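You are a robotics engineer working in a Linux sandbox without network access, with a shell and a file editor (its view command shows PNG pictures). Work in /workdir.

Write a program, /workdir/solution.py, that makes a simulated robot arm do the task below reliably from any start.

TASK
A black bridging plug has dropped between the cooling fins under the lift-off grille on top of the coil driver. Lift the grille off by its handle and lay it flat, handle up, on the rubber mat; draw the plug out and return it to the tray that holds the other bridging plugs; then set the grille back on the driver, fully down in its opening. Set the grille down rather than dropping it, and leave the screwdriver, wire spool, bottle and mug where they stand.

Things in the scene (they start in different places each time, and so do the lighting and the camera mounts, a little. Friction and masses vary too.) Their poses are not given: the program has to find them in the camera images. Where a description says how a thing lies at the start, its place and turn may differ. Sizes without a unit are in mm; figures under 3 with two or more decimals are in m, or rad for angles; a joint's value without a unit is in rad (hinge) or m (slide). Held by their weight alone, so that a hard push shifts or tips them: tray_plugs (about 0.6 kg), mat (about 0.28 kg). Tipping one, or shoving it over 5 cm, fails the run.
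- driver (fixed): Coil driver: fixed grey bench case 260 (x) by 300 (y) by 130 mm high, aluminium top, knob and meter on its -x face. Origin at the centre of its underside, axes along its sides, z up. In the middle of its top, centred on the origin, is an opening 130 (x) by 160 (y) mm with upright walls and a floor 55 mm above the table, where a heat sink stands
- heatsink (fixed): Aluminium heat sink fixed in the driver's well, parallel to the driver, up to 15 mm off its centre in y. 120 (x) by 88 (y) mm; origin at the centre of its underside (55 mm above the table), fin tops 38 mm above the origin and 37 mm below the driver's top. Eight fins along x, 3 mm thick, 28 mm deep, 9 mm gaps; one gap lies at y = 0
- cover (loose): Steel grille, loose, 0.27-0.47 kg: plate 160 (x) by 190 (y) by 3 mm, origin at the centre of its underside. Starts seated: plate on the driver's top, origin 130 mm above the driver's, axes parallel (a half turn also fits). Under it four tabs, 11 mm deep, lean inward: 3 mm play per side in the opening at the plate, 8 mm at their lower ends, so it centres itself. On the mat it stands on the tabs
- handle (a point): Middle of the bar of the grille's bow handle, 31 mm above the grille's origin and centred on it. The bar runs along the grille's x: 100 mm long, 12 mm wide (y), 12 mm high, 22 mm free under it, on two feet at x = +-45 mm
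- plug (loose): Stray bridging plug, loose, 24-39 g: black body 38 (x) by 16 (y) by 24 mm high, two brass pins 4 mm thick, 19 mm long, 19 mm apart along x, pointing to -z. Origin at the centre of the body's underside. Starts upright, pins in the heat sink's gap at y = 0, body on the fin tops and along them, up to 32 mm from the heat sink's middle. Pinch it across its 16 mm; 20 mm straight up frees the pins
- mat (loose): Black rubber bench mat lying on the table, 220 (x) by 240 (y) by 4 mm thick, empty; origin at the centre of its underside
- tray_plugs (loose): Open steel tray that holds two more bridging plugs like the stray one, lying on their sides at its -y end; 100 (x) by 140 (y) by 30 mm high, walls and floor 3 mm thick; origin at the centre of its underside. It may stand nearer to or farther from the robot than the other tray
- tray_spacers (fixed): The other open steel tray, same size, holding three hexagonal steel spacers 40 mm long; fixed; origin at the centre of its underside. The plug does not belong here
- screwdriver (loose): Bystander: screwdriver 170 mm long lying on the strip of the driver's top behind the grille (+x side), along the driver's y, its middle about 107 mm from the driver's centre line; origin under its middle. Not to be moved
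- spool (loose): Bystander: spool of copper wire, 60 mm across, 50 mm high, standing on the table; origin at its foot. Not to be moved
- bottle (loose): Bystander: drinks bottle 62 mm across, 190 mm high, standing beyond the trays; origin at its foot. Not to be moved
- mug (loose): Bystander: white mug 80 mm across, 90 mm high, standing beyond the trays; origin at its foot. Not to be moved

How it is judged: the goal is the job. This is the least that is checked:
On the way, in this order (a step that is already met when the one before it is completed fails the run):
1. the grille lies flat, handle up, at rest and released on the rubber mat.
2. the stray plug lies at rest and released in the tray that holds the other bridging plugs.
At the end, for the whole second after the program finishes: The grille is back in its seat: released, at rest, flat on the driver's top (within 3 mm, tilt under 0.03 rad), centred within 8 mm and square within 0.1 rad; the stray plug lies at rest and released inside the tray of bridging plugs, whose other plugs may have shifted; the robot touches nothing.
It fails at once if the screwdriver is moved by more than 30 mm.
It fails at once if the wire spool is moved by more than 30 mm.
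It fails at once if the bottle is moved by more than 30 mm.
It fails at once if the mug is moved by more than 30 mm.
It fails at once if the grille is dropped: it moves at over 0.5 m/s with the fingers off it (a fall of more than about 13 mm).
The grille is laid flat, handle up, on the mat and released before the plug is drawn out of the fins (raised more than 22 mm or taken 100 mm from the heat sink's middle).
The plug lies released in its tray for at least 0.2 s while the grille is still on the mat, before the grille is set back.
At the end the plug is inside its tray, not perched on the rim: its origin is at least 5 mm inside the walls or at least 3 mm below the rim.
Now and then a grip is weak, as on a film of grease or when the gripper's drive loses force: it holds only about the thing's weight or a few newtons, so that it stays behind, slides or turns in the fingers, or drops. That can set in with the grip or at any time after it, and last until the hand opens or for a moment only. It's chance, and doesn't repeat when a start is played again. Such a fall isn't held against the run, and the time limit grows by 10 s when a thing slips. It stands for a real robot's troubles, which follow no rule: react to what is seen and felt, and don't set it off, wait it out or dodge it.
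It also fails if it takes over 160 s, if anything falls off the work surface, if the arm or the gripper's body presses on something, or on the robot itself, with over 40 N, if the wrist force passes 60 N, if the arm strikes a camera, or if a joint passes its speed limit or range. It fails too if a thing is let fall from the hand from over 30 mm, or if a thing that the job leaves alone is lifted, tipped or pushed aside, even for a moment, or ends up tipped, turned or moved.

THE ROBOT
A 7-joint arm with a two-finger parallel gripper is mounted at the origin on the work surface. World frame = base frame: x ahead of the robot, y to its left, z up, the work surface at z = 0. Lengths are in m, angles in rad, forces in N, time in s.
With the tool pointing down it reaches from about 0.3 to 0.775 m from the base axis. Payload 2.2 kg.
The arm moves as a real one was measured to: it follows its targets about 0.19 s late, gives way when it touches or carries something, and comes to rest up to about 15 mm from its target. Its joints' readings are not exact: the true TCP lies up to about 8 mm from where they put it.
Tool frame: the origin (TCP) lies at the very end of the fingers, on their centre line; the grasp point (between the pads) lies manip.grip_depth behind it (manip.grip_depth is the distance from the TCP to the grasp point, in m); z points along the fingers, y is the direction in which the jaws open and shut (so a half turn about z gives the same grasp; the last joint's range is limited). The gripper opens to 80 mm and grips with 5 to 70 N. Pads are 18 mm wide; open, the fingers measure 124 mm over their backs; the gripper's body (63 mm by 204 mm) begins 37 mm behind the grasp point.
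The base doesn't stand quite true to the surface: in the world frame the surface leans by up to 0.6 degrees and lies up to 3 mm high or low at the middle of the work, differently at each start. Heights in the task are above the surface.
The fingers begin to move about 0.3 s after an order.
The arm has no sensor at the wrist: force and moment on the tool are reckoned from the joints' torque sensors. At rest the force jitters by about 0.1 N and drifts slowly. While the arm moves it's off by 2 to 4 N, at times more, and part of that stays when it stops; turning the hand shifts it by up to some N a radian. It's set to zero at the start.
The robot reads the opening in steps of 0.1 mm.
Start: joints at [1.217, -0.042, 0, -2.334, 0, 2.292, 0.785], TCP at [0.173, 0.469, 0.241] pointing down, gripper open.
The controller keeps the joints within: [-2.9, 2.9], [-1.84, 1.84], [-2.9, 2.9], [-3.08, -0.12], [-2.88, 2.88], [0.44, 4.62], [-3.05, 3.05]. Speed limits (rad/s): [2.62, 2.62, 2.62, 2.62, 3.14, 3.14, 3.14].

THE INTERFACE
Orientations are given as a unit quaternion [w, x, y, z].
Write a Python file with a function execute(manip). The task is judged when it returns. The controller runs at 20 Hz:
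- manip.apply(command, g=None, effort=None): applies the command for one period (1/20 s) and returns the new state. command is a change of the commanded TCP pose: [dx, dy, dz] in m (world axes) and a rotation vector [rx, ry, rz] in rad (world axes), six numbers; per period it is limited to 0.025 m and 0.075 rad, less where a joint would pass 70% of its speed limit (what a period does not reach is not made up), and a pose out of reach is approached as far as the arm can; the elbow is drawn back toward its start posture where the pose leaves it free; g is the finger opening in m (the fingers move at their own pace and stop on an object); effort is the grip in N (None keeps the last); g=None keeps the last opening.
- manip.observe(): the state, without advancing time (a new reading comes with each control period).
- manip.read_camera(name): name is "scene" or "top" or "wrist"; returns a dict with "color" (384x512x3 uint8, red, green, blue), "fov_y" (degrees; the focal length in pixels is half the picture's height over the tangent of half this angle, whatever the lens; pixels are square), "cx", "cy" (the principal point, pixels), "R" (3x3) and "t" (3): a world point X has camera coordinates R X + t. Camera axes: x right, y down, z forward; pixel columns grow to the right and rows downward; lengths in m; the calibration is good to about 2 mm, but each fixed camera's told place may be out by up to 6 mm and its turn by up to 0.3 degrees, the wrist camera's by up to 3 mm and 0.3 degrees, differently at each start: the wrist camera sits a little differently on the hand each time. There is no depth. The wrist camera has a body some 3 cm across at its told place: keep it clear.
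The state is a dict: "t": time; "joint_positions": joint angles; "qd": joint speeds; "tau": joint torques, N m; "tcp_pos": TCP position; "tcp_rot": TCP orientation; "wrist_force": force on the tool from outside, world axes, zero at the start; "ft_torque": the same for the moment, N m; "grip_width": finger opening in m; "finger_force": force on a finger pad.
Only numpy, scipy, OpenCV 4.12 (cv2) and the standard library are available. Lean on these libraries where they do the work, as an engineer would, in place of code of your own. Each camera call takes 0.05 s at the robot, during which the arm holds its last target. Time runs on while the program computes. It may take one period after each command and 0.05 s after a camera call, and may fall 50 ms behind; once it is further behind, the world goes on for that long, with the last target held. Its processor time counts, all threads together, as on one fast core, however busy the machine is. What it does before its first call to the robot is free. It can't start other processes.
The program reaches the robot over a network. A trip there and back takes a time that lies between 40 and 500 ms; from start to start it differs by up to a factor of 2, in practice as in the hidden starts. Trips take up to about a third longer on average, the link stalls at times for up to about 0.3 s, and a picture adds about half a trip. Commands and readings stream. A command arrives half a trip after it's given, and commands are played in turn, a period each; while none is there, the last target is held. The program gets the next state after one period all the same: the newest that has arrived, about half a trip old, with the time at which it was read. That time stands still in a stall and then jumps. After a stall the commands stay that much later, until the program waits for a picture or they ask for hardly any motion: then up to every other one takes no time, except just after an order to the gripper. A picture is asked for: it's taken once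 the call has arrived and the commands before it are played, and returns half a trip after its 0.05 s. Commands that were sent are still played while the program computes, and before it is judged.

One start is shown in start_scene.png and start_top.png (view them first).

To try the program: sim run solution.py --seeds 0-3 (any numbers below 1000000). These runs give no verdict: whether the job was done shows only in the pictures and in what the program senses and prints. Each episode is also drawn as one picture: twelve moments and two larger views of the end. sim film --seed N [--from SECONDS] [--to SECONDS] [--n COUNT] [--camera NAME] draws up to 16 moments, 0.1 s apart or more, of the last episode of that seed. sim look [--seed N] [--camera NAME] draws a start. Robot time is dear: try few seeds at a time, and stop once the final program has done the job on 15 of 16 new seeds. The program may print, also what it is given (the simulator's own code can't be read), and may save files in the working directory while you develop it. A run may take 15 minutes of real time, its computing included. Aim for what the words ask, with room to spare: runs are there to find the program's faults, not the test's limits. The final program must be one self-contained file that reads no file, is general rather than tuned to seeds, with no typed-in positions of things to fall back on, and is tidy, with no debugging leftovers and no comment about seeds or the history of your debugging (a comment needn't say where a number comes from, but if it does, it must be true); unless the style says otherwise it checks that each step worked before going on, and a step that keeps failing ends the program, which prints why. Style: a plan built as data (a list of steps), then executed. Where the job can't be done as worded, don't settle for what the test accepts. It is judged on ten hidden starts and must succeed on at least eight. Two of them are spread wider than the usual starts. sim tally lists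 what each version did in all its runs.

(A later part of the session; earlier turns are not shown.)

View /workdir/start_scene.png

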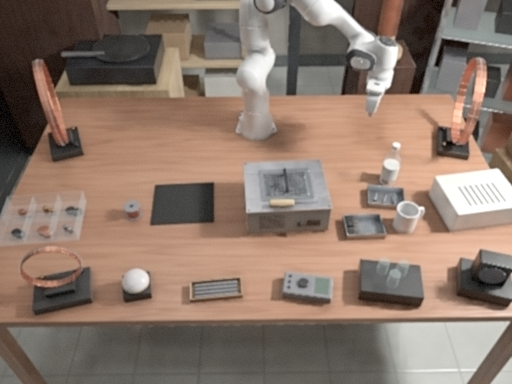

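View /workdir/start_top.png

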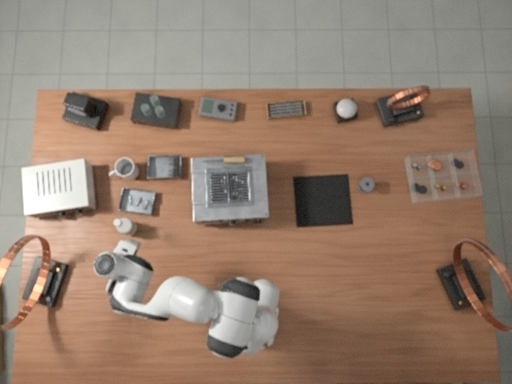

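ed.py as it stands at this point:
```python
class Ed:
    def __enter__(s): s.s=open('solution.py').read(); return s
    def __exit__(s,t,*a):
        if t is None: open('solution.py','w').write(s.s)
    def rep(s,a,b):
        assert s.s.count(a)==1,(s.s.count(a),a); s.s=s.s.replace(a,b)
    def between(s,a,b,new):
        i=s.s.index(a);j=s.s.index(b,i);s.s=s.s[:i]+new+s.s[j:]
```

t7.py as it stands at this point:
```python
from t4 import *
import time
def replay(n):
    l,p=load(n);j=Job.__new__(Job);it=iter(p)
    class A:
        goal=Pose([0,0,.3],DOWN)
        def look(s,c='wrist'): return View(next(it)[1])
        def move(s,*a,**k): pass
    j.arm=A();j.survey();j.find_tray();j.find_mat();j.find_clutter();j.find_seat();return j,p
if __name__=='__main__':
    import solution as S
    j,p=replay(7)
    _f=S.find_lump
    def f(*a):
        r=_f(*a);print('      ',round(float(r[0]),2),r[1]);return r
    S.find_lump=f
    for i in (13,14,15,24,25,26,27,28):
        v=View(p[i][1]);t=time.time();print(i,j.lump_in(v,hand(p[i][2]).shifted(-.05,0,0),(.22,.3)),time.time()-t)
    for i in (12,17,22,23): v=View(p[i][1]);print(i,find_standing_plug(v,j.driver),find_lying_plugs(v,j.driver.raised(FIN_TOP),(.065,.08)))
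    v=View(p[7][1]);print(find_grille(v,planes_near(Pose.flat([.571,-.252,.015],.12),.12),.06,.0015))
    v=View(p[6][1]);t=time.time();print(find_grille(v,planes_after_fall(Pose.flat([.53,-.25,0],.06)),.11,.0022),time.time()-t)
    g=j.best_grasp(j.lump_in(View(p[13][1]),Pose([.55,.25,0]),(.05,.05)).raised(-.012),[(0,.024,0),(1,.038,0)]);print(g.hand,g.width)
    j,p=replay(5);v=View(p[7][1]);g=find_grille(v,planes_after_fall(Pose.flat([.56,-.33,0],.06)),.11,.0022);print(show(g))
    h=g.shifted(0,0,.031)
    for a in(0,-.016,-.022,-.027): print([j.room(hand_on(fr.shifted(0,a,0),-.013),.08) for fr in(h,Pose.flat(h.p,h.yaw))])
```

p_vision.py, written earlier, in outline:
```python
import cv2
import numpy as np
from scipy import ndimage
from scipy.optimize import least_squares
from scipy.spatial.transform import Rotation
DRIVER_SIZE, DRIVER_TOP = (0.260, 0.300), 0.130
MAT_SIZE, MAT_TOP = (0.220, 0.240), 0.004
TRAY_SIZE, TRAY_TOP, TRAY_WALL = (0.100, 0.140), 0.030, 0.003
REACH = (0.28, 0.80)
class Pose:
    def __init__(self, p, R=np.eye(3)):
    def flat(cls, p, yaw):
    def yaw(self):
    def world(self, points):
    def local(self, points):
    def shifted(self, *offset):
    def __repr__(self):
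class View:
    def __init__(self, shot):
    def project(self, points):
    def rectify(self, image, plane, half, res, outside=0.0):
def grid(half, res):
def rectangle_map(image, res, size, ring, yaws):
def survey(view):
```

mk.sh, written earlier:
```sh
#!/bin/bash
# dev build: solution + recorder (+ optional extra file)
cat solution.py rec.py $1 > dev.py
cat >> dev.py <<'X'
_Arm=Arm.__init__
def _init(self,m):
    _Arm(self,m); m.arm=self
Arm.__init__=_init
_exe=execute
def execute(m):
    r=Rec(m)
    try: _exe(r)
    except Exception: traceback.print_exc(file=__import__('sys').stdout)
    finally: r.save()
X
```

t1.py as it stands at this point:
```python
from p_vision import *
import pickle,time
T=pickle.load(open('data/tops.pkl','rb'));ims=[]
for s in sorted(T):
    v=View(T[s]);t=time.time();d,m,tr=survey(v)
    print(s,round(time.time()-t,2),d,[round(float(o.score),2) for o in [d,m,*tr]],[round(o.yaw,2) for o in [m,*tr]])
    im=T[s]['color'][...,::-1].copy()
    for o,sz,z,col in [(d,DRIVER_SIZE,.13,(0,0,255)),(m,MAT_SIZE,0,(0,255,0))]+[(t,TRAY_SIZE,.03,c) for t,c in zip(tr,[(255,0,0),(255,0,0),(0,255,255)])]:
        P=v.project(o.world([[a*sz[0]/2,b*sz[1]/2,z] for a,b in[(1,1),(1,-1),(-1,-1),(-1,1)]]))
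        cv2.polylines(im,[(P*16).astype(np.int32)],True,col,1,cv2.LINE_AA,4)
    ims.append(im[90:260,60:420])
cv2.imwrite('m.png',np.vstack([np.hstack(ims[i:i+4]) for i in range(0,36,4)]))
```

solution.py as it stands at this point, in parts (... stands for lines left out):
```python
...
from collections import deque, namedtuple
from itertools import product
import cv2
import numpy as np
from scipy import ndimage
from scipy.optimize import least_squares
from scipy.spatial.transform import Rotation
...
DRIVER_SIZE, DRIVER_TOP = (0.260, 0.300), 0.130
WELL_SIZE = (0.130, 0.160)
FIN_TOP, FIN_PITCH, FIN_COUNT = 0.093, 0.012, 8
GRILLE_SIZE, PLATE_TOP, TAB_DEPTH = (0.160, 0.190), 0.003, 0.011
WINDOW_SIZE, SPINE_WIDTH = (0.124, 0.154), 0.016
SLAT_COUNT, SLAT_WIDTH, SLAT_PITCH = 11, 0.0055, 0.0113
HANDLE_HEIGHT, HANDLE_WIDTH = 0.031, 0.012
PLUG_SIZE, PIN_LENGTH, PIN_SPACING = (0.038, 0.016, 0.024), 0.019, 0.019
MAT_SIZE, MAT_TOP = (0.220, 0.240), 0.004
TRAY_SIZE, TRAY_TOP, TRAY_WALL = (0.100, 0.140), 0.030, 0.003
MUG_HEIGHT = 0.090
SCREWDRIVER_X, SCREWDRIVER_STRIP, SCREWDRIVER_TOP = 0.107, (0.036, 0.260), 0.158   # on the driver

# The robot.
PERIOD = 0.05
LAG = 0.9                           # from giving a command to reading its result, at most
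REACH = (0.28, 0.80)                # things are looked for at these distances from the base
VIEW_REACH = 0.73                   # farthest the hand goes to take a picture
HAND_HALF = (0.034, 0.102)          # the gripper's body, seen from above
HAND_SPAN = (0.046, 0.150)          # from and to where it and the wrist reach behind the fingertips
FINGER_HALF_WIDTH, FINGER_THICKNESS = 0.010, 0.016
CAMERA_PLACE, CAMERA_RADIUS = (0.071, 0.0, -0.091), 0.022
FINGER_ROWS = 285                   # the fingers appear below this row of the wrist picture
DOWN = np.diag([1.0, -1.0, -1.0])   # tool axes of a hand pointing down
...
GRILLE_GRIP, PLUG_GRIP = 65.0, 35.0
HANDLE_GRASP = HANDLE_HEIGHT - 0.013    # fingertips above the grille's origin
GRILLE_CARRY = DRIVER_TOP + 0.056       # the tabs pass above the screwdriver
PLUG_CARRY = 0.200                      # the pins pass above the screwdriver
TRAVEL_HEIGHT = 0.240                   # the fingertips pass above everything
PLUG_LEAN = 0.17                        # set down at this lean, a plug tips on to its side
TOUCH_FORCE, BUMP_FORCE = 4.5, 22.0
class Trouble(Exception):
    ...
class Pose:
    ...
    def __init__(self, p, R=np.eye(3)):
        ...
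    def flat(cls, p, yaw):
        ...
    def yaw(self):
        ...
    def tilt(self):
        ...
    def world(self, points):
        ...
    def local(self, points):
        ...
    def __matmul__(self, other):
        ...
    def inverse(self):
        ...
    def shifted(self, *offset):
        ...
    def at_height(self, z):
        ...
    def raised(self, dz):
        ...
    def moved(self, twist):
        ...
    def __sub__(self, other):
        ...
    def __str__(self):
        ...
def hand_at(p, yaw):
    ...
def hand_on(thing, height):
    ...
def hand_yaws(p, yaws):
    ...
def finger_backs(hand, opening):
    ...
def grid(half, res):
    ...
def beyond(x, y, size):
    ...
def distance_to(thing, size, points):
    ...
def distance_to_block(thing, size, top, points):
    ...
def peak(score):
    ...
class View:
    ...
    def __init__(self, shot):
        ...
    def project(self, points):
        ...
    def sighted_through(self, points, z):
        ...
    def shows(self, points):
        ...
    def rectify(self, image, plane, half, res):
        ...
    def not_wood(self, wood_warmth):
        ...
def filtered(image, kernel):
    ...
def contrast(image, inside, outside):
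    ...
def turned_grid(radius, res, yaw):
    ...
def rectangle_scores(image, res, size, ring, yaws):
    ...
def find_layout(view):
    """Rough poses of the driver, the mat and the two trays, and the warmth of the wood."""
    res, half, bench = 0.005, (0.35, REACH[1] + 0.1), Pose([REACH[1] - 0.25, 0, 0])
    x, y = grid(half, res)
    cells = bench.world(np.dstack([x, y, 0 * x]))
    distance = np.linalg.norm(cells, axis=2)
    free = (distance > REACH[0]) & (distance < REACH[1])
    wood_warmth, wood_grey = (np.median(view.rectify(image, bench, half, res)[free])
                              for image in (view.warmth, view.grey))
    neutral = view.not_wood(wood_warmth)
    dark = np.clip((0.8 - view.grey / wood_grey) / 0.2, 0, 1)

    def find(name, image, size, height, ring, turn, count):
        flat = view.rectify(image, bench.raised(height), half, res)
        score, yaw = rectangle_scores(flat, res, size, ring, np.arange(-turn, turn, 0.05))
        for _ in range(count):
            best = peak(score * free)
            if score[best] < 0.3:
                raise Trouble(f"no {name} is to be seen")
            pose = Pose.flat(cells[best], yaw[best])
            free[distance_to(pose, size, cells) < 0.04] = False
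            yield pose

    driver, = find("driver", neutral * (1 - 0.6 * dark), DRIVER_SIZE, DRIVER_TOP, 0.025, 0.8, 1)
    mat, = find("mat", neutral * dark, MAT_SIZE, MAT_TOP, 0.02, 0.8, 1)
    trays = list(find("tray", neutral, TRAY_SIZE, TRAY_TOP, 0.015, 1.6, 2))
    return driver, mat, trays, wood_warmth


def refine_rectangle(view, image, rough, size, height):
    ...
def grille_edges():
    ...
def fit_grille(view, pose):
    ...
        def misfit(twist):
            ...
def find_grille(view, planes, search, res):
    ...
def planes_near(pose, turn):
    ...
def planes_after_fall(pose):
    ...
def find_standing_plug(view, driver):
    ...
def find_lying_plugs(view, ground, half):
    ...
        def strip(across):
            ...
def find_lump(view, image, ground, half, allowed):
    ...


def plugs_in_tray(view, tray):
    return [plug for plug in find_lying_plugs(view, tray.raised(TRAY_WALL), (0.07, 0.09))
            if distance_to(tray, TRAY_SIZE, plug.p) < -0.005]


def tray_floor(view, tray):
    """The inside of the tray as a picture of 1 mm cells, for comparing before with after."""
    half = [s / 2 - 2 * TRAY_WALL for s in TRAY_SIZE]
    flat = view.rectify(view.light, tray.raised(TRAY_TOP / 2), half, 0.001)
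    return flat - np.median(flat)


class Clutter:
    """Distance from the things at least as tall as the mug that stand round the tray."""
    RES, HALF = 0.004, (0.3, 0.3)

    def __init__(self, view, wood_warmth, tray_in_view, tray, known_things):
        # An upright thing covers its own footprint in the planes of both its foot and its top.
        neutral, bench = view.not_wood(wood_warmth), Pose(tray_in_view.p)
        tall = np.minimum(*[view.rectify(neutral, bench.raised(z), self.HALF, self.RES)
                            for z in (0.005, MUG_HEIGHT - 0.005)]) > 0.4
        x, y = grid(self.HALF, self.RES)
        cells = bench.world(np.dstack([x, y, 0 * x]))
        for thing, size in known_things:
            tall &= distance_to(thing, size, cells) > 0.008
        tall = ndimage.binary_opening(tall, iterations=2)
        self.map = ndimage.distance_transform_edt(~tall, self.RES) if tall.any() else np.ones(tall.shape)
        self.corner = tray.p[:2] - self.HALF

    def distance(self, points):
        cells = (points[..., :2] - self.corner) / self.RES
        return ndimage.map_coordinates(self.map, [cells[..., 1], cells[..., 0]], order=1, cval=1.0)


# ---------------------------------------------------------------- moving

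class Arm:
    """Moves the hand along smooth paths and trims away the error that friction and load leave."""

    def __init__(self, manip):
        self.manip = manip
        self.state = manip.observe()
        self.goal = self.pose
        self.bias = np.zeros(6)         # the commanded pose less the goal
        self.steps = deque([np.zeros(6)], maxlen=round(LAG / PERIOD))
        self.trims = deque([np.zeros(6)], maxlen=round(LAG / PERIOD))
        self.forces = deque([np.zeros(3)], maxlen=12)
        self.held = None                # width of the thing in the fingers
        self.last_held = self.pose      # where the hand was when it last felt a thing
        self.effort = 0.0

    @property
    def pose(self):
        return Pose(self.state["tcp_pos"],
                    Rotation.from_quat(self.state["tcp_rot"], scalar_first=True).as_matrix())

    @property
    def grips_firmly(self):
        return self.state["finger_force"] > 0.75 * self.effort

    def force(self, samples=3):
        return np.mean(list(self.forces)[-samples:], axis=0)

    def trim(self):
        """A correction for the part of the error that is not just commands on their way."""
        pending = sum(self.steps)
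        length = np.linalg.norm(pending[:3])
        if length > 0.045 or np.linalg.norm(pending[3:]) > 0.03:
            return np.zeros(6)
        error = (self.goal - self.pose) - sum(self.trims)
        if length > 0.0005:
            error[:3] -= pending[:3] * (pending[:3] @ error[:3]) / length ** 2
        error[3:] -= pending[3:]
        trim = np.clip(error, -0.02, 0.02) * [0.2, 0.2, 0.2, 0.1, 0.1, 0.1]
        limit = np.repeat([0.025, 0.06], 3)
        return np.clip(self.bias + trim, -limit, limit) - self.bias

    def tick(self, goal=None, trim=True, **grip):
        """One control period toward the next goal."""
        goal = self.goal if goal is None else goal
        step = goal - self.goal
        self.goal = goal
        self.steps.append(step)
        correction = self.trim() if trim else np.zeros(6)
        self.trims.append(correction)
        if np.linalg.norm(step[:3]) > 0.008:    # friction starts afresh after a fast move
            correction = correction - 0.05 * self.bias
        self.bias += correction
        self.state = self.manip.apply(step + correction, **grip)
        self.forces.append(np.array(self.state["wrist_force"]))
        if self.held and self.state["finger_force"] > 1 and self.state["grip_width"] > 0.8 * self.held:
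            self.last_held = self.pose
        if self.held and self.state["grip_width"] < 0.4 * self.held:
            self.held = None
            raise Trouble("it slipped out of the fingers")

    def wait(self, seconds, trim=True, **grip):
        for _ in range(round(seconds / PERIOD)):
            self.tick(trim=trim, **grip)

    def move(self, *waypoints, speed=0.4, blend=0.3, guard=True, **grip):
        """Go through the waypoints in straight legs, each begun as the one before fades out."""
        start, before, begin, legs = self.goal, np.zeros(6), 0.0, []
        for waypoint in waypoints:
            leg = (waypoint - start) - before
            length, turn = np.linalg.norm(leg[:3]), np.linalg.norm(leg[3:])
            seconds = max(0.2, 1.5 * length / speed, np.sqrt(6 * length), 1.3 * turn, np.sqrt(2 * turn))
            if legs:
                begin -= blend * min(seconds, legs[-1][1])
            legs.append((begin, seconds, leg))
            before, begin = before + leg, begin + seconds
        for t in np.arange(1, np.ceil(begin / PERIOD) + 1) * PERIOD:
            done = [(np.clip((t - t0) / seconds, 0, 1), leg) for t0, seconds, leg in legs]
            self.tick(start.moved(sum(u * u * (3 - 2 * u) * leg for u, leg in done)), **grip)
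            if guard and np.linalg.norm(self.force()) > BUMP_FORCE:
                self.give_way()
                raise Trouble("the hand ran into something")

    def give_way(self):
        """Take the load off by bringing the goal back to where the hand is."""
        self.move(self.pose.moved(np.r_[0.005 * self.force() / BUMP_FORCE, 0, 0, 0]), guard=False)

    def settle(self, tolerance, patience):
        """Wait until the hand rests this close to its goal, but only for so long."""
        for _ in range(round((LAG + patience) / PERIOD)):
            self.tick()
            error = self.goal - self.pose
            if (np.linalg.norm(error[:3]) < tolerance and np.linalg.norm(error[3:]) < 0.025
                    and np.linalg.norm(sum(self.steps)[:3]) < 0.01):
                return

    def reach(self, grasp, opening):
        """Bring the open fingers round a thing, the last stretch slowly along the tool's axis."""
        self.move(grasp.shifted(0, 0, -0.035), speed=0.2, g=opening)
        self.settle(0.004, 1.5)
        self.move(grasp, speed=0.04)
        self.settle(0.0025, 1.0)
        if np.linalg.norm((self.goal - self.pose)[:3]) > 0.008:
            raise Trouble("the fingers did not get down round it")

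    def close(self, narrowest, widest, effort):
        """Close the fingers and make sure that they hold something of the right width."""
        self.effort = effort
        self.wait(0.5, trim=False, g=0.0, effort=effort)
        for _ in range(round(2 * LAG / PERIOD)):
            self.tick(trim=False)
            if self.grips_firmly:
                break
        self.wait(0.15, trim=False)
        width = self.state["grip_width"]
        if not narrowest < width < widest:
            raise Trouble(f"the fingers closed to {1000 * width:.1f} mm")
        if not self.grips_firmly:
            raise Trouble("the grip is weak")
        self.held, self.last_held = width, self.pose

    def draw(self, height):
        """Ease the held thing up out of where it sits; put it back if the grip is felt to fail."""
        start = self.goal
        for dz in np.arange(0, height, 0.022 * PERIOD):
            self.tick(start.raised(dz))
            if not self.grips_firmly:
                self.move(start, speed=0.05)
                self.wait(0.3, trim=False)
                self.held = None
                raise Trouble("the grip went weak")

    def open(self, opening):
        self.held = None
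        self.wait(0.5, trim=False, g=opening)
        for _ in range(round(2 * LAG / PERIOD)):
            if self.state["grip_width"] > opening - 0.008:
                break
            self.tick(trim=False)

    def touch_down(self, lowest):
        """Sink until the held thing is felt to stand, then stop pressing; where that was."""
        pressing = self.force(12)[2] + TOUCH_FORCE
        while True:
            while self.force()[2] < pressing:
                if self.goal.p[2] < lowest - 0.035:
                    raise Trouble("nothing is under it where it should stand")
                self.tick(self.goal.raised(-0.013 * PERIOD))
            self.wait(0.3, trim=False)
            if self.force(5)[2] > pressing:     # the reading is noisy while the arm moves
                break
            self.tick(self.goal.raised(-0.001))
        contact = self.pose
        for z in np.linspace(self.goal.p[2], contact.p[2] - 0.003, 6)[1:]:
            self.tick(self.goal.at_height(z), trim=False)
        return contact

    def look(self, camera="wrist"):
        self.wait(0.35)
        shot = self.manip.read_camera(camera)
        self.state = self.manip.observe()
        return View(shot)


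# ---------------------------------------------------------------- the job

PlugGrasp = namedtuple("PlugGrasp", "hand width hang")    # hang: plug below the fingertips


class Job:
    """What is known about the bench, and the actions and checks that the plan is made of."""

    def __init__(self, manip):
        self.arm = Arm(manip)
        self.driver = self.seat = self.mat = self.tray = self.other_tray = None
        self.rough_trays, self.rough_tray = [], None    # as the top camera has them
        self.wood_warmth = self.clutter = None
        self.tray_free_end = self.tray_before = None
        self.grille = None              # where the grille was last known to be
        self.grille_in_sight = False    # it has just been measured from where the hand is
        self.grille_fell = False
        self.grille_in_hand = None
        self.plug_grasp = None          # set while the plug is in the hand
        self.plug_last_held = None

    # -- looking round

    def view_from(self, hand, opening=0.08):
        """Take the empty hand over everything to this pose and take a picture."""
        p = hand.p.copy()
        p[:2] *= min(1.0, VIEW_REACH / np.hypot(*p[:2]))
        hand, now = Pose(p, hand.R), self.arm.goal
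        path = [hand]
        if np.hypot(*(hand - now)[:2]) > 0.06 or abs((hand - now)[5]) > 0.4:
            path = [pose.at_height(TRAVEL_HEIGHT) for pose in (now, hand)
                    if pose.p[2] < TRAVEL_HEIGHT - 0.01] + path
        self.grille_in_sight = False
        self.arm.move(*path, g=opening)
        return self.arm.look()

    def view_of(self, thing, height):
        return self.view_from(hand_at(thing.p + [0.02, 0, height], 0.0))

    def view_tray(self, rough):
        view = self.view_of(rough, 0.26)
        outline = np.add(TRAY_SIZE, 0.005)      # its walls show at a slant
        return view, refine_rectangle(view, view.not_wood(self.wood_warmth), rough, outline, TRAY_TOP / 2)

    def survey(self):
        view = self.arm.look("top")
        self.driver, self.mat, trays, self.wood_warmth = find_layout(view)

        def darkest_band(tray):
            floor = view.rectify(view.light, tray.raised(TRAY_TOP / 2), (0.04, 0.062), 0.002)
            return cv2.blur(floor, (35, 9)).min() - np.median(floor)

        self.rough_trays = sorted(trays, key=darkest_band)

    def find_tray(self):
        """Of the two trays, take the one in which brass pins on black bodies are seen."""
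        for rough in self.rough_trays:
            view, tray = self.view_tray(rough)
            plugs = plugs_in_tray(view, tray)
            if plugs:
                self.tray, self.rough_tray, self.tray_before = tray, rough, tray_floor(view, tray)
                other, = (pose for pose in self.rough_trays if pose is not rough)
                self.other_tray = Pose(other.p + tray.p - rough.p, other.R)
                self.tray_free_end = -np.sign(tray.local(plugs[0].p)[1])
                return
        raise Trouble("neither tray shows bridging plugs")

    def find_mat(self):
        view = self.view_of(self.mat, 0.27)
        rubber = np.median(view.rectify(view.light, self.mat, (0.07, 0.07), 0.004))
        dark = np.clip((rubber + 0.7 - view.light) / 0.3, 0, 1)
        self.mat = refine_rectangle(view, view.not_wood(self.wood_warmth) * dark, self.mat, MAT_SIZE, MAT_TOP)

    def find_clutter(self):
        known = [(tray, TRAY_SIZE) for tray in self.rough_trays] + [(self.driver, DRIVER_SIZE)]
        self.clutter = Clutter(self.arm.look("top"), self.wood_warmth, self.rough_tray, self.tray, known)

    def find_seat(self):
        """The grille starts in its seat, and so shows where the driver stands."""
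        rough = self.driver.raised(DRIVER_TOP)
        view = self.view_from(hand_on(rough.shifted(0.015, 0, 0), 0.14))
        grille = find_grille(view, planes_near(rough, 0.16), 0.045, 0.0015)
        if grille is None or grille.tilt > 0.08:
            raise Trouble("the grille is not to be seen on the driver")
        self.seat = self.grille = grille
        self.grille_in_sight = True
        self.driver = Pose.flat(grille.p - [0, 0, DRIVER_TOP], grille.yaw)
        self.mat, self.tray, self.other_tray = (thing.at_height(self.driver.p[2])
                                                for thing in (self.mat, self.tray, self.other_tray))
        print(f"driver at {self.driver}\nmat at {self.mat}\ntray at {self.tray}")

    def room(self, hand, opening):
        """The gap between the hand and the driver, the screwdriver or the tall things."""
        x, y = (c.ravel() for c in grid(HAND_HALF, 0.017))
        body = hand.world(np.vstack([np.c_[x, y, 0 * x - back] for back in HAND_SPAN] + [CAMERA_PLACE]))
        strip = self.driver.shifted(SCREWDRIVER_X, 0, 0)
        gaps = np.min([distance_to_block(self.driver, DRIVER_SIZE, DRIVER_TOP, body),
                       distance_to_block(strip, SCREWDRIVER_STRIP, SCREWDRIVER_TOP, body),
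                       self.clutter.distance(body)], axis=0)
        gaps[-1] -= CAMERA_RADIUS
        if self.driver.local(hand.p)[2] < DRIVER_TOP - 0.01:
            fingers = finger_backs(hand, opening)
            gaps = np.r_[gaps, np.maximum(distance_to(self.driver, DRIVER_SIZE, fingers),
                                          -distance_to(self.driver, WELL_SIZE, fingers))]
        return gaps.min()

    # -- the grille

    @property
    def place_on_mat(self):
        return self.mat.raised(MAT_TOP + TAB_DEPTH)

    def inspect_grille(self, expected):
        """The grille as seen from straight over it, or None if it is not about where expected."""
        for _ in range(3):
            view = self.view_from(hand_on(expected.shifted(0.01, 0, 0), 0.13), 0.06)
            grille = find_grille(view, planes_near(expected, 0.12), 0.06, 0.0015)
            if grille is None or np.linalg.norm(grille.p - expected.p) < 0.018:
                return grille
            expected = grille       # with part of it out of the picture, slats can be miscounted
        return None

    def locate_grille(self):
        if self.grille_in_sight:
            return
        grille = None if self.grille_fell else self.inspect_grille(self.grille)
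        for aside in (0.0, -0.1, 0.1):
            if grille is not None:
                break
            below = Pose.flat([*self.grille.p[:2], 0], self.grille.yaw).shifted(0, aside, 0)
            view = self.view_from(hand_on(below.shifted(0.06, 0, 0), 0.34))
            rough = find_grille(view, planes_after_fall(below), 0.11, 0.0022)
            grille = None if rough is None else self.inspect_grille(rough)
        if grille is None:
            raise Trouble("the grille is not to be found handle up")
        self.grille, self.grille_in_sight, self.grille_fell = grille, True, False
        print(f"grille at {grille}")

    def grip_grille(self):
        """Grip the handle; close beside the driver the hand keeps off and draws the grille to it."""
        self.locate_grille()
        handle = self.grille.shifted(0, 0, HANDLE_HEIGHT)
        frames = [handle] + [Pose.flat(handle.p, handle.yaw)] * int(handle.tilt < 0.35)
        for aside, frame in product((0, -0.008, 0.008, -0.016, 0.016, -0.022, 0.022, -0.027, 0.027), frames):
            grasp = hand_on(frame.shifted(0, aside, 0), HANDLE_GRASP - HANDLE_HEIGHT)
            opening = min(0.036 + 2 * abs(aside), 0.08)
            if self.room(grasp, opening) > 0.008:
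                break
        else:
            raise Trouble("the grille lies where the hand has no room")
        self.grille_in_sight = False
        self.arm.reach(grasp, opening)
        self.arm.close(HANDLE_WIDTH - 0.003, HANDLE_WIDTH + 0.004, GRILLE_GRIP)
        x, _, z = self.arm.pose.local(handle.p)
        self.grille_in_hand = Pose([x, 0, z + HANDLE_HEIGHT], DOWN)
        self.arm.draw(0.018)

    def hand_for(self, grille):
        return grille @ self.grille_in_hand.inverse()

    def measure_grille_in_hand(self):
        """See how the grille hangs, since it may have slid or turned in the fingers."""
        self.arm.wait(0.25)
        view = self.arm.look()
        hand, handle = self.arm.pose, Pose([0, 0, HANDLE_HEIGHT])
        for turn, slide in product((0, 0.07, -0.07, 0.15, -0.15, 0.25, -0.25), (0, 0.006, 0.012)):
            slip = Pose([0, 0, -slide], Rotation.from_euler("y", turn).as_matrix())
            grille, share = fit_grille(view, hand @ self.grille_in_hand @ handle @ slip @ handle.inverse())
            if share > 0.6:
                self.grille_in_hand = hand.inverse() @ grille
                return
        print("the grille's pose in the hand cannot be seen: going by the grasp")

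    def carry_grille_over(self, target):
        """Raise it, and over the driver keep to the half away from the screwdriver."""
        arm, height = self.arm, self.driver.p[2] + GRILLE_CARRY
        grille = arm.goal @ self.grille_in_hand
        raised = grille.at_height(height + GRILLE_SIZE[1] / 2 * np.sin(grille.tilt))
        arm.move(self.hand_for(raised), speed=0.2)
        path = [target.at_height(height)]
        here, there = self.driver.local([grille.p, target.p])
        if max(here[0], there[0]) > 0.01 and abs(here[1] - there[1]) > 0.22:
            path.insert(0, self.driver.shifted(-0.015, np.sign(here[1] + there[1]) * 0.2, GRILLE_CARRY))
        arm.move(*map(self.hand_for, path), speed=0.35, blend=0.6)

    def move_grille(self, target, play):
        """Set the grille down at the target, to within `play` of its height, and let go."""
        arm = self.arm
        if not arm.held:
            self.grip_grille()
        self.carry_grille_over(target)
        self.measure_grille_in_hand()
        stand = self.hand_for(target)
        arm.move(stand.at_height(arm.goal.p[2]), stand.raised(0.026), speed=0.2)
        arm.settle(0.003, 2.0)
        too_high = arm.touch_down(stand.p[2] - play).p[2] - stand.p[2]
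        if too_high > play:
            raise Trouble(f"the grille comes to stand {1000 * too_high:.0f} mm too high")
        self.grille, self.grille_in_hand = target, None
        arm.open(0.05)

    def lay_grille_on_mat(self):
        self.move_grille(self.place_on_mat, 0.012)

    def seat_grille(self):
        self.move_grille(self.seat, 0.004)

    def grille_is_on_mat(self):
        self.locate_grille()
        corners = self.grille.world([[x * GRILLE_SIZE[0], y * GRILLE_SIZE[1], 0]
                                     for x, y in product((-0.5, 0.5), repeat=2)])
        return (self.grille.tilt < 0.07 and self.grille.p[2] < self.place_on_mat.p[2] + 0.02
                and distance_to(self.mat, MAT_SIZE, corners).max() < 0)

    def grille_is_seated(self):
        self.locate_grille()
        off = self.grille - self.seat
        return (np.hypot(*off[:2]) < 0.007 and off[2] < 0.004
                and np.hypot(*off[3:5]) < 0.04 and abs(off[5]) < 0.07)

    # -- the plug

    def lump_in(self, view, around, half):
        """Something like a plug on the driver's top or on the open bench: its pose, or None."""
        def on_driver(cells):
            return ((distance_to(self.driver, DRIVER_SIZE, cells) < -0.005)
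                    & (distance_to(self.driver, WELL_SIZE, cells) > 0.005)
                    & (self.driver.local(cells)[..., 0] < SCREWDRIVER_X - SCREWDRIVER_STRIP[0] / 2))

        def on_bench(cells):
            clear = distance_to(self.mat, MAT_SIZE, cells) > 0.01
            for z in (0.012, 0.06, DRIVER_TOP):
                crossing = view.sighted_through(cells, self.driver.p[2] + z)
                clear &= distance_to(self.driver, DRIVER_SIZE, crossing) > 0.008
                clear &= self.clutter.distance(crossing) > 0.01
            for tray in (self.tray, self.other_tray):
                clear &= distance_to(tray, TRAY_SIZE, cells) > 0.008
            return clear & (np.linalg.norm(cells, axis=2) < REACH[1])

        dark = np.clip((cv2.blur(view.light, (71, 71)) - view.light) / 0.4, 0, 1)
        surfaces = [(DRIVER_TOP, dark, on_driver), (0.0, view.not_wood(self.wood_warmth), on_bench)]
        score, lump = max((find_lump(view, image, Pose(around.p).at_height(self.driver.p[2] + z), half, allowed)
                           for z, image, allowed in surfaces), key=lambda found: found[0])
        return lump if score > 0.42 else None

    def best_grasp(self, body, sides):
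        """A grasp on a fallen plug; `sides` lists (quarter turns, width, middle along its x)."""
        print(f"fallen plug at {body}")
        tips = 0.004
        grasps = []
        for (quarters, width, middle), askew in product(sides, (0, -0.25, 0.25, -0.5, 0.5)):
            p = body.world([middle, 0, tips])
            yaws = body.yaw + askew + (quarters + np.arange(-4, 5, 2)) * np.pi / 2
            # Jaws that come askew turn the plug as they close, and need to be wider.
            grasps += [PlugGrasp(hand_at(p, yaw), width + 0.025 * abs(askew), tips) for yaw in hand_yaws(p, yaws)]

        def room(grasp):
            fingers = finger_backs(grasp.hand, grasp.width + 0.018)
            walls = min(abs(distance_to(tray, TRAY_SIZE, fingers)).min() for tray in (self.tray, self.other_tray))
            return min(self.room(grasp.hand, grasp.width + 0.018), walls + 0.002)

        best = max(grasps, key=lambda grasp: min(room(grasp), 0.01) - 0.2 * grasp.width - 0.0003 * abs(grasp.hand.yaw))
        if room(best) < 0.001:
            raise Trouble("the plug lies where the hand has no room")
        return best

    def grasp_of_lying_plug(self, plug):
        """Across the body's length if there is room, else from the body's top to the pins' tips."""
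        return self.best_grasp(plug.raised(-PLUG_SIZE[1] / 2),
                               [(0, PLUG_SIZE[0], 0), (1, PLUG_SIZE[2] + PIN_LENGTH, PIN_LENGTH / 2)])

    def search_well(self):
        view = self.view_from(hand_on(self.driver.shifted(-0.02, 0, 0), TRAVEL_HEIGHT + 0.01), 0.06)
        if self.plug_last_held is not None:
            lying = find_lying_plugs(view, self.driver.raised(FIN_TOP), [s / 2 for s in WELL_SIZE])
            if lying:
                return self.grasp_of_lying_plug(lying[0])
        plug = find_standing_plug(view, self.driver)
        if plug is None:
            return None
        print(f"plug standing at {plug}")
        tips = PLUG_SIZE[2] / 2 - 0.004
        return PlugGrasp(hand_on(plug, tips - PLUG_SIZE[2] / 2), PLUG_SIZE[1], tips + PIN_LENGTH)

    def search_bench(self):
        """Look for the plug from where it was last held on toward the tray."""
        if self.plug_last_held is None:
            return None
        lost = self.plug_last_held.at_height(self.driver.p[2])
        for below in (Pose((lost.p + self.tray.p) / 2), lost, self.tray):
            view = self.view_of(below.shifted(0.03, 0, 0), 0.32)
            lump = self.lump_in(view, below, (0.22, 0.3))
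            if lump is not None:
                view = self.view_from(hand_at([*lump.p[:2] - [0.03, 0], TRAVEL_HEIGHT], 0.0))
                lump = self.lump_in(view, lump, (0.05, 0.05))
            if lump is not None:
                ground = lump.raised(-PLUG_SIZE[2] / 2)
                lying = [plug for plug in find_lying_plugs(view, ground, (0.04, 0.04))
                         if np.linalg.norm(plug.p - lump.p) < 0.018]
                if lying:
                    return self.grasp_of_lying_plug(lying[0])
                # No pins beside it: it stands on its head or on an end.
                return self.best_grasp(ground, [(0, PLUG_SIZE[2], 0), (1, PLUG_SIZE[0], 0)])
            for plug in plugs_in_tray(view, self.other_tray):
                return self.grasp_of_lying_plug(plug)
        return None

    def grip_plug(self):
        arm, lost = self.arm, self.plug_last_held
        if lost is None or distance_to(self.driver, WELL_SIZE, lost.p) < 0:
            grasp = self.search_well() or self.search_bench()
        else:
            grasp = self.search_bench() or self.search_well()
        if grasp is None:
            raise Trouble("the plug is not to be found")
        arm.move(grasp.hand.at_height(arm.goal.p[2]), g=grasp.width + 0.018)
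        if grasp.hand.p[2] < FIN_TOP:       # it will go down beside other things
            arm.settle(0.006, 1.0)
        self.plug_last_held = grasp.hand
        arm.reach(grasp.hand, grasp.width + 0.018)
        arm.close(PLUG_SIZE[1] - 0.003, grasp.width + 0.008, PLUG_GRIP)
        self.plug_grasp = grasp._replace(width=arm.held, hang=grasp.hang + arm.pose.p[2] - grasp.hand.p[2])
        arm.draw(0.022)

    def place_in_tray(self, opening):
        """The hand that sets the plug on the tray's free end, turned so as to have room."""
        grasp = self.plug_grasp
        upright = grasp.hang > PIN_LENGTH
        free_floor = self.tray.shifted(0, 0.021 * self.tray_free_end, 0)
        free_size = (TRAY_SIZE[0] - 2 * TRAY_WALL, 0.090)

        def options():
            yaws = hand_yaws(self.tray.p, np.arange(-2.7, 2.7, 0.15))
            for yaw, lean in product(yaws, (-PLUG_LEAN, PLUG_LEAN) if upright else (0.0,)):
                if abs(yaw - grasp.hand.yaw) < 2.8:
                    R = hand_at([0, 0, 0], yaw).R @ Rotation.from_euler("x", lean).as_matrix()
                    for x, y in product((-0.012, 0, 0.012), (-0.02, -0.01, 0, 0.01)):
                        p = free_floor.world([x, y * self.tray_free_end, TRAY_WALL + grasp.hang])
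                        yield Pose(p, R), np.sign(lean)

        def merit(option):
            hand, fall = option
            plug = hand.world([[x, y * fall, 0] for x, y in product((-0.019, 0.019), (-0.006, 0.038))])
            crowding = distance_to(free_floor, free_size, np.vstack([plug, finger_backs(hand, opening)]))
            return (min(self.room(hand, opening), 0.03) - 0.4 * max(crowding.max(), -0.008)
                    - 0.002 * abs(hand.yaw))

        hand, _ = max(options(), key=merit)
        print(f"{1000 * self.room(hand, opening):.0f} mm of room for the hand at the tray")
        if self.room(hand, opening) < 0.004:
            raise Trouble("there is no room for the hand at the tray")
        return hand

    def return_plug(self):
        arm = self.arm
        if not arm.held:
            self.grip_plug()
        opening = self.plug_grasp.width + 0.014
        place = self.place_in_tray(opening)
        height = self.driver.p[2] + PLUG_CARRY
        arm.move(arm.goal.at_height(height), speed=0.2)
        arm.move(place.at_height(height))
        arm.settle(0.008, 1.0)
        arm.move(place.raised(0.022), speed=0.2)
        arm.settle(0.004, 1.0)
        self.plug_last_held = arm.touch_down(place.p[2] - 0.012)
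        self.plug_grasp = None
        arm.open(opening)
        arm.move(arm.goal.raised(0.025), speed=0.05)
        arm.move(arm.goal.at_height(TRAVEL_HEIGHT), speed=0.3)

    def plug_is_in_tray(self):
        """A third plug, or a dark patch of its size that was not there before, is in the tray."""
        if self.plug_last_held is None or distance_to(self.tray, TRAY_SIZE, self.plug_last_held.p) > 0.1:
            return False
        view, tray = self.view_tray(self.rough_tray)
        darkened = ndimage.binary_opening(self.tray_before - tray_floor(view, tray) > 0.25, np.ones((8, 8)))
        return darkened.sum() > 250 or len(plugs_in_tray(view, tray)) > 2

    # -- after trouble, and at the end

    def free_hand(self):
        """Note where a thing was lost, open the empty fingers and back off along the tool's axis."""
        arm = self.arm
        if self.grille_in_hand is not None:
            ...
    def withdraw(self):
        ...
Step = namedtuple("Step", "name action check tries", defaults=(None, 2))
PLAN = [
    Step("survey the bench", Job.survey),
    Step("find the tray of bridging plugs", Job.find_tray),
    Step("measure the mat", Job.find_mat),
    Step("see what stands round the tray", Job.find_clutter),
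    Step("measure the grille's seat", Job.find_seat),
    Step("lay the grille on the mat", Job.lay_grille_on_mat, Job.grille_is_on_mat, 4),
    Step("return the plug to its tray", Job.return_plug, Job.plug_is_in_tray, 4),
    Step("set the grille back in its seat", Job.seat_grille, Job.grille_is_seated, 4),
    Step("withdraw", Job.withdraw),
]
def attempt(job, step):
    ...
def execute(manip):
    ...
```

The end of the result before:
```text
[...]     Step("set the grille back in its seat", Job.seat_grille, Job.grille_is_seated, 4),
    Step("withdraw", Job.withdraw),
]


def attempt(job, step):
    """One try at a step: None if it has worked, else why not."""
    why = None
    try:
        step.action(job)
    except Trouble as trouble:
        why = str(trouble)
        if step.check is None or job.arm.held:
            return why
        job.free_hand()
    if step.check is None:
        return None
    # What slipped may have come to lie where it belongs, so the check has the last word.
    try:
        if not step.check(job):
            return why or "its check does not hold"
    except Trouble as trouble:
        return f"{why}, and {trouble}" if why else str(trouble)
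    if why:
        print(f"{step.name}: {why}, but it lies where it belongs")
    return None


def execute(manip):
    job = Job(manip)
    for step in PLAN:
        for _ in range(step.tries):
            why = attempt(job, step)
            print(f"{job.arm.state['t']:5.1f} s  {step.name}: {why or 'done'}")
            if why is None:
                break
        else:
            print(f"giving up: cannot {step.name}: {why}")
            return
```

```bash
cd /workdir; python3 - <<'E'
from ed import Ed
with Ed() as e:
    e.between("def tray_floor","class Clutter",'''def tray_floor(view, tray):
    """Lightness and warmth inside the tray in 1 mm cells, for comparing before with after."""
    half = [s / 2 - 2 * TRAY_WALL for s in TRAY_SIZE]
    maps = [view.rectify(image, tray.raised(TRAY_TOP / 2), half, 0.001) for image in (view.light, view.warmth)]
    return [flat - np.median(flat) for flat in maps]


def plug_added(before, after):
    """Whether a tray's floor shows a plug's black body or its brass pins where there were none."""
    body = ndimage.binary_opening(before[0] - after[0] > 0.25, np.ones((8, 8)))
    pins = ndimage.binary_opening(after[1] - ndimage.maximum_filter(before[1], 7) > 0.07, np.ones((2, 2)))
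    return body.sum() > 250 or pins.sum() > 50


''')
    e.between('        """A third plug, or',"        if self.plug_last_held is None or distance","")
    e.between("        darkened = ndimage","    # -- after trouble","        return plug_added(self.tray_before, tray_floor(view, tray))\n\n")
    e.rep("REACH = (0.28, 0.80)","REACH = (0.28, 0.82)")
    e.rep("(0.35, REACH[1] + 0.1), Pose([REACH[1] - 0.25, 0, 0])","(0.38, REACH[1] + 0.1), Pose([sum(REACH) / 2, 0, 0])")
E
grep -o 'def [a-z_]*' solution.py | sort | uniq -d; python3 t1b.py 2>/dev/null; cat > t8.py <<'E'
from t7 import *
import solution as S,io,contextlib,sys
for n in map(int,sys.argv[1:]):
    with contextlib.redirect_stdout(io.StringIO()): j,p=replay(n)
    for i,(nm,c,s) in enumerate(p[4:],4):
        if nm=='wrist' and np.linalg.norm(s['tcp_pos']-j.rough_tray.p-[.02,0,.26])<.025:
            v=View(c);tr=refine_rectangle(v,v.not_wood(j.wood_warmth),j.rough_tray,np.add(TRAY_SIZE,.005),.015);a=tray_floor(v,tr);b=j.tray_before
            print(n,i,ndimage.binary_opening(b[0]-a[0]>.25,np.ones((8,8))).sum(),ndimage.binary_opening(a[1]-ndimage.maximum_filter(b[1],7)>.07,np.ones((2,2))).sum(),len(plugs_in_tray(v,tr)))
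E
python3 t8.py 2 3 4 6 7
python3 - <<'E'
from solution import *
import pickle
T=pickle.load(open('data/tops.pkl','rb'))
import p_vision as O
for s in T:
    if s==1: continue
    d,m,tr,w=find_layout(View(T[s]));d0,m0,t0=O.survey(O.View(T[s]))
    e=max([np.linalg.norm(d.p-d0.p),np.linalg.norm(m.p-m0.p)]+[min(np.linalg.norm(a.p-b.p) for b in t0[:2]) for a in tr])
    if e>.008: print('diff',s,e)
E
python3 - <<'E'
s=open('/workdir/inj.py').read();s=s[:s.index('CASES={')]+'''CASES={(.61,.06):dict(g=lambda L,j:j.plug_last_held is not None and -.2<L[1]<-.1,p=lambda L,j:L[2]>.185),     #5
       (.62,.015):dict(g=lambda L,j:L[1]<-.07,p=lambda L,j:L[1]>.012 and L[2]>.19),      #3
       (.605,-.055):dict(g=lambda L,j:L[1]<-.22,p=lambda L,j:L[1]>.12)}    #4
'''
open('/workdir/inj.py','w').write(s)
E
./mk.sh inj.py; sim run dev.py --seeds 3-5
```

```text
def __init__
def room
2 9 1162 421 3
3 9 1064 332 3
4 9 1255 350 3
6 13 1135 447 3
7 13 0 0 2
7 18 0 0 2
diff 21 0.009999999999999898
seed 3: ran (83.89 s, 17.18 s of it while the program computed)
  peaks (forces smoothed over 0.04 s; joint_speed as a share of its limit): {'wrist_N': 5.06, 'joint_speed': 0.26}
  printed:
      0.8 s  survey the bench: done
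      3.9 s  find the tray of bridging plugs: done
      7.7 s  measure the mat: done
      8.7 s  see what stands round the tray: done
    driver at [0.627 0.009 0.003], turned 0.06, tilted 0.00
    mat at [ 0.481 -0.314  0.003], turned 0.05, tilted 0.00
    tray at [0.46  0.31  0.003], turned 0.08, tilted 0.00
     11.2 s  measure the grille's seat: done
    INJECT g [-0.042 -0.079  0.207] 20.075
     30.9 s  lay the grille on the mat: it slipped out of the fingers, and the grille is not to be found handle up
     47.9 s  lay the grille on the mat: the grille is not to be found handle up, and the grille is not to be found handle up
     64.9 s  lay the grille on the mat: the grille is not to be found handle up, and the grille is not to be found handle up
     81.5 s  lay the grille on the mat: the grille is not to be found handle up, and the grille is not to be found handle up
    giving up: cannot lay the grille on the mat: the grille is not to be found handle up, and the grille is not to be found handle up
    data/run009.pkl
seed 4: ran (44.77 s, 2.17 s of it while the program computed)
  peaks (forces smoothed over 0.04 s; joint_speed as a share of its limit): {'wrist_N': 5.26, 'joint_speed': 0.36}
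  printed:
      1.0 s  survey the bench: done
      4.5 s  find the tray of bridging plugs: done
      9.3 s  measure the mat: done
     10.5 s  see what stands round the tray: done
    driver at [ 0.616 -0.059  0.003], turned -0.14, tilted 0.00
    mat at [ 0.56  -0.435  0.003], turned 0.16, tilted 0.00
    tray at [0.6   0.405 0.003], turned 0.08, tilted 0.00
     13.3 s  measure the grille's seat: done
    INJECT g [-0.001 -0.237  0.205] 23.2583
    the grille's pose in the hand cannot be seen: going by the grasp
    grille at [ 0.566 -0.287  0.03 ], turned -0.01, tilted 0.24
     32.9 s  lay the grille on the mat: it slipped out of the fingers
    grille at [ 0.566 -0.287  0.031], turned -0.01, tilted 0.24
     36.5 s  lay the grille on the mat: the grille lies where the hand has no room
    grille at [ 0.566 -0.287  0.031], turned -0.01, tilted 0.24
     39.8 s  lay the grille on the mat: the grille lies where the hand has no room
    grille at [ 0.566 -0.287  0.031], turned -0.01, tilted 0.24
     43.2 s  lay the grille on the mat: the grille lies where the hand has no room
    giving up: cannot lay the grille on the mat: the grille lies where the hand has no room
    data/run008.pkl
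seed 5: ran (118.5 s, 2.25 s of it while the program computed)
  peaks (forces smoothed over 0.04 s; joint_speed as a share of its limit): {'wrist_N': 10.89, 'joint_speed': 0.42}
  printed:
      1.0 s  survey the bench: done
      4.3 s  find the tray of bridging plugs: done
      8.7 s  measure the mat: done
     10.1 s  see what stands round the tray: done
    driver at [0.616 0.05  0.001], turned -0.06, tilted 0.00
    mat at [ 0.475 -0.309  0.001], turned 0.00, tilted 0.00
    tray at [0.577 0.424 0.001], turned -0.02, tilted 0.00
     12.9 s  measure the grille's seat: done
    grille at [ 0.477 -0.314  0.012], turned 0.01, tilted 0.02
     35.6 s  lay the grille on the mat: done
    plug standing at [0.59  0.05  0.106], turned -0.06, tilted 0.00
    36 mm of room for the hand at the tray
    INJECT p [-0.026 -0.002  0.186] 46.325
     49.1 s  return the plug to its tray: it slipped out of the fingers
    plug standing at [0.619 0.048 0.106], turned -0.06, tilted 0.00
    36 mm of room for the hand at the tray
     74.2 s  return the plug to its tray: done
    grille at [ 0.477 -0.314  0.012], turned 0.01, tilted 0.01
    INJECT g [-0.062 -0.198  0.205] 88.6083
    grille at [ 0.564 -0.09   0.14 ], turned -0.05, tilted 0.02
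     97.2 s  set the grille back in its seat: it slipped out of the fingers
    grille at [0.619 0.047 0.131], turned -0.07, tilted 0.02
    116.3 s  set the grille back in its seat: done
    116.5 s  withdraw: done
    data/run010.pkl
seed 3 drawn, picture: /workdir/pics/film_12_3.png
seed 4 drawn, picture: /workdir/pics/film_12_4.png
seed 5 drawn, picture: /workdir/pics/film_12_5.png
3 run
```

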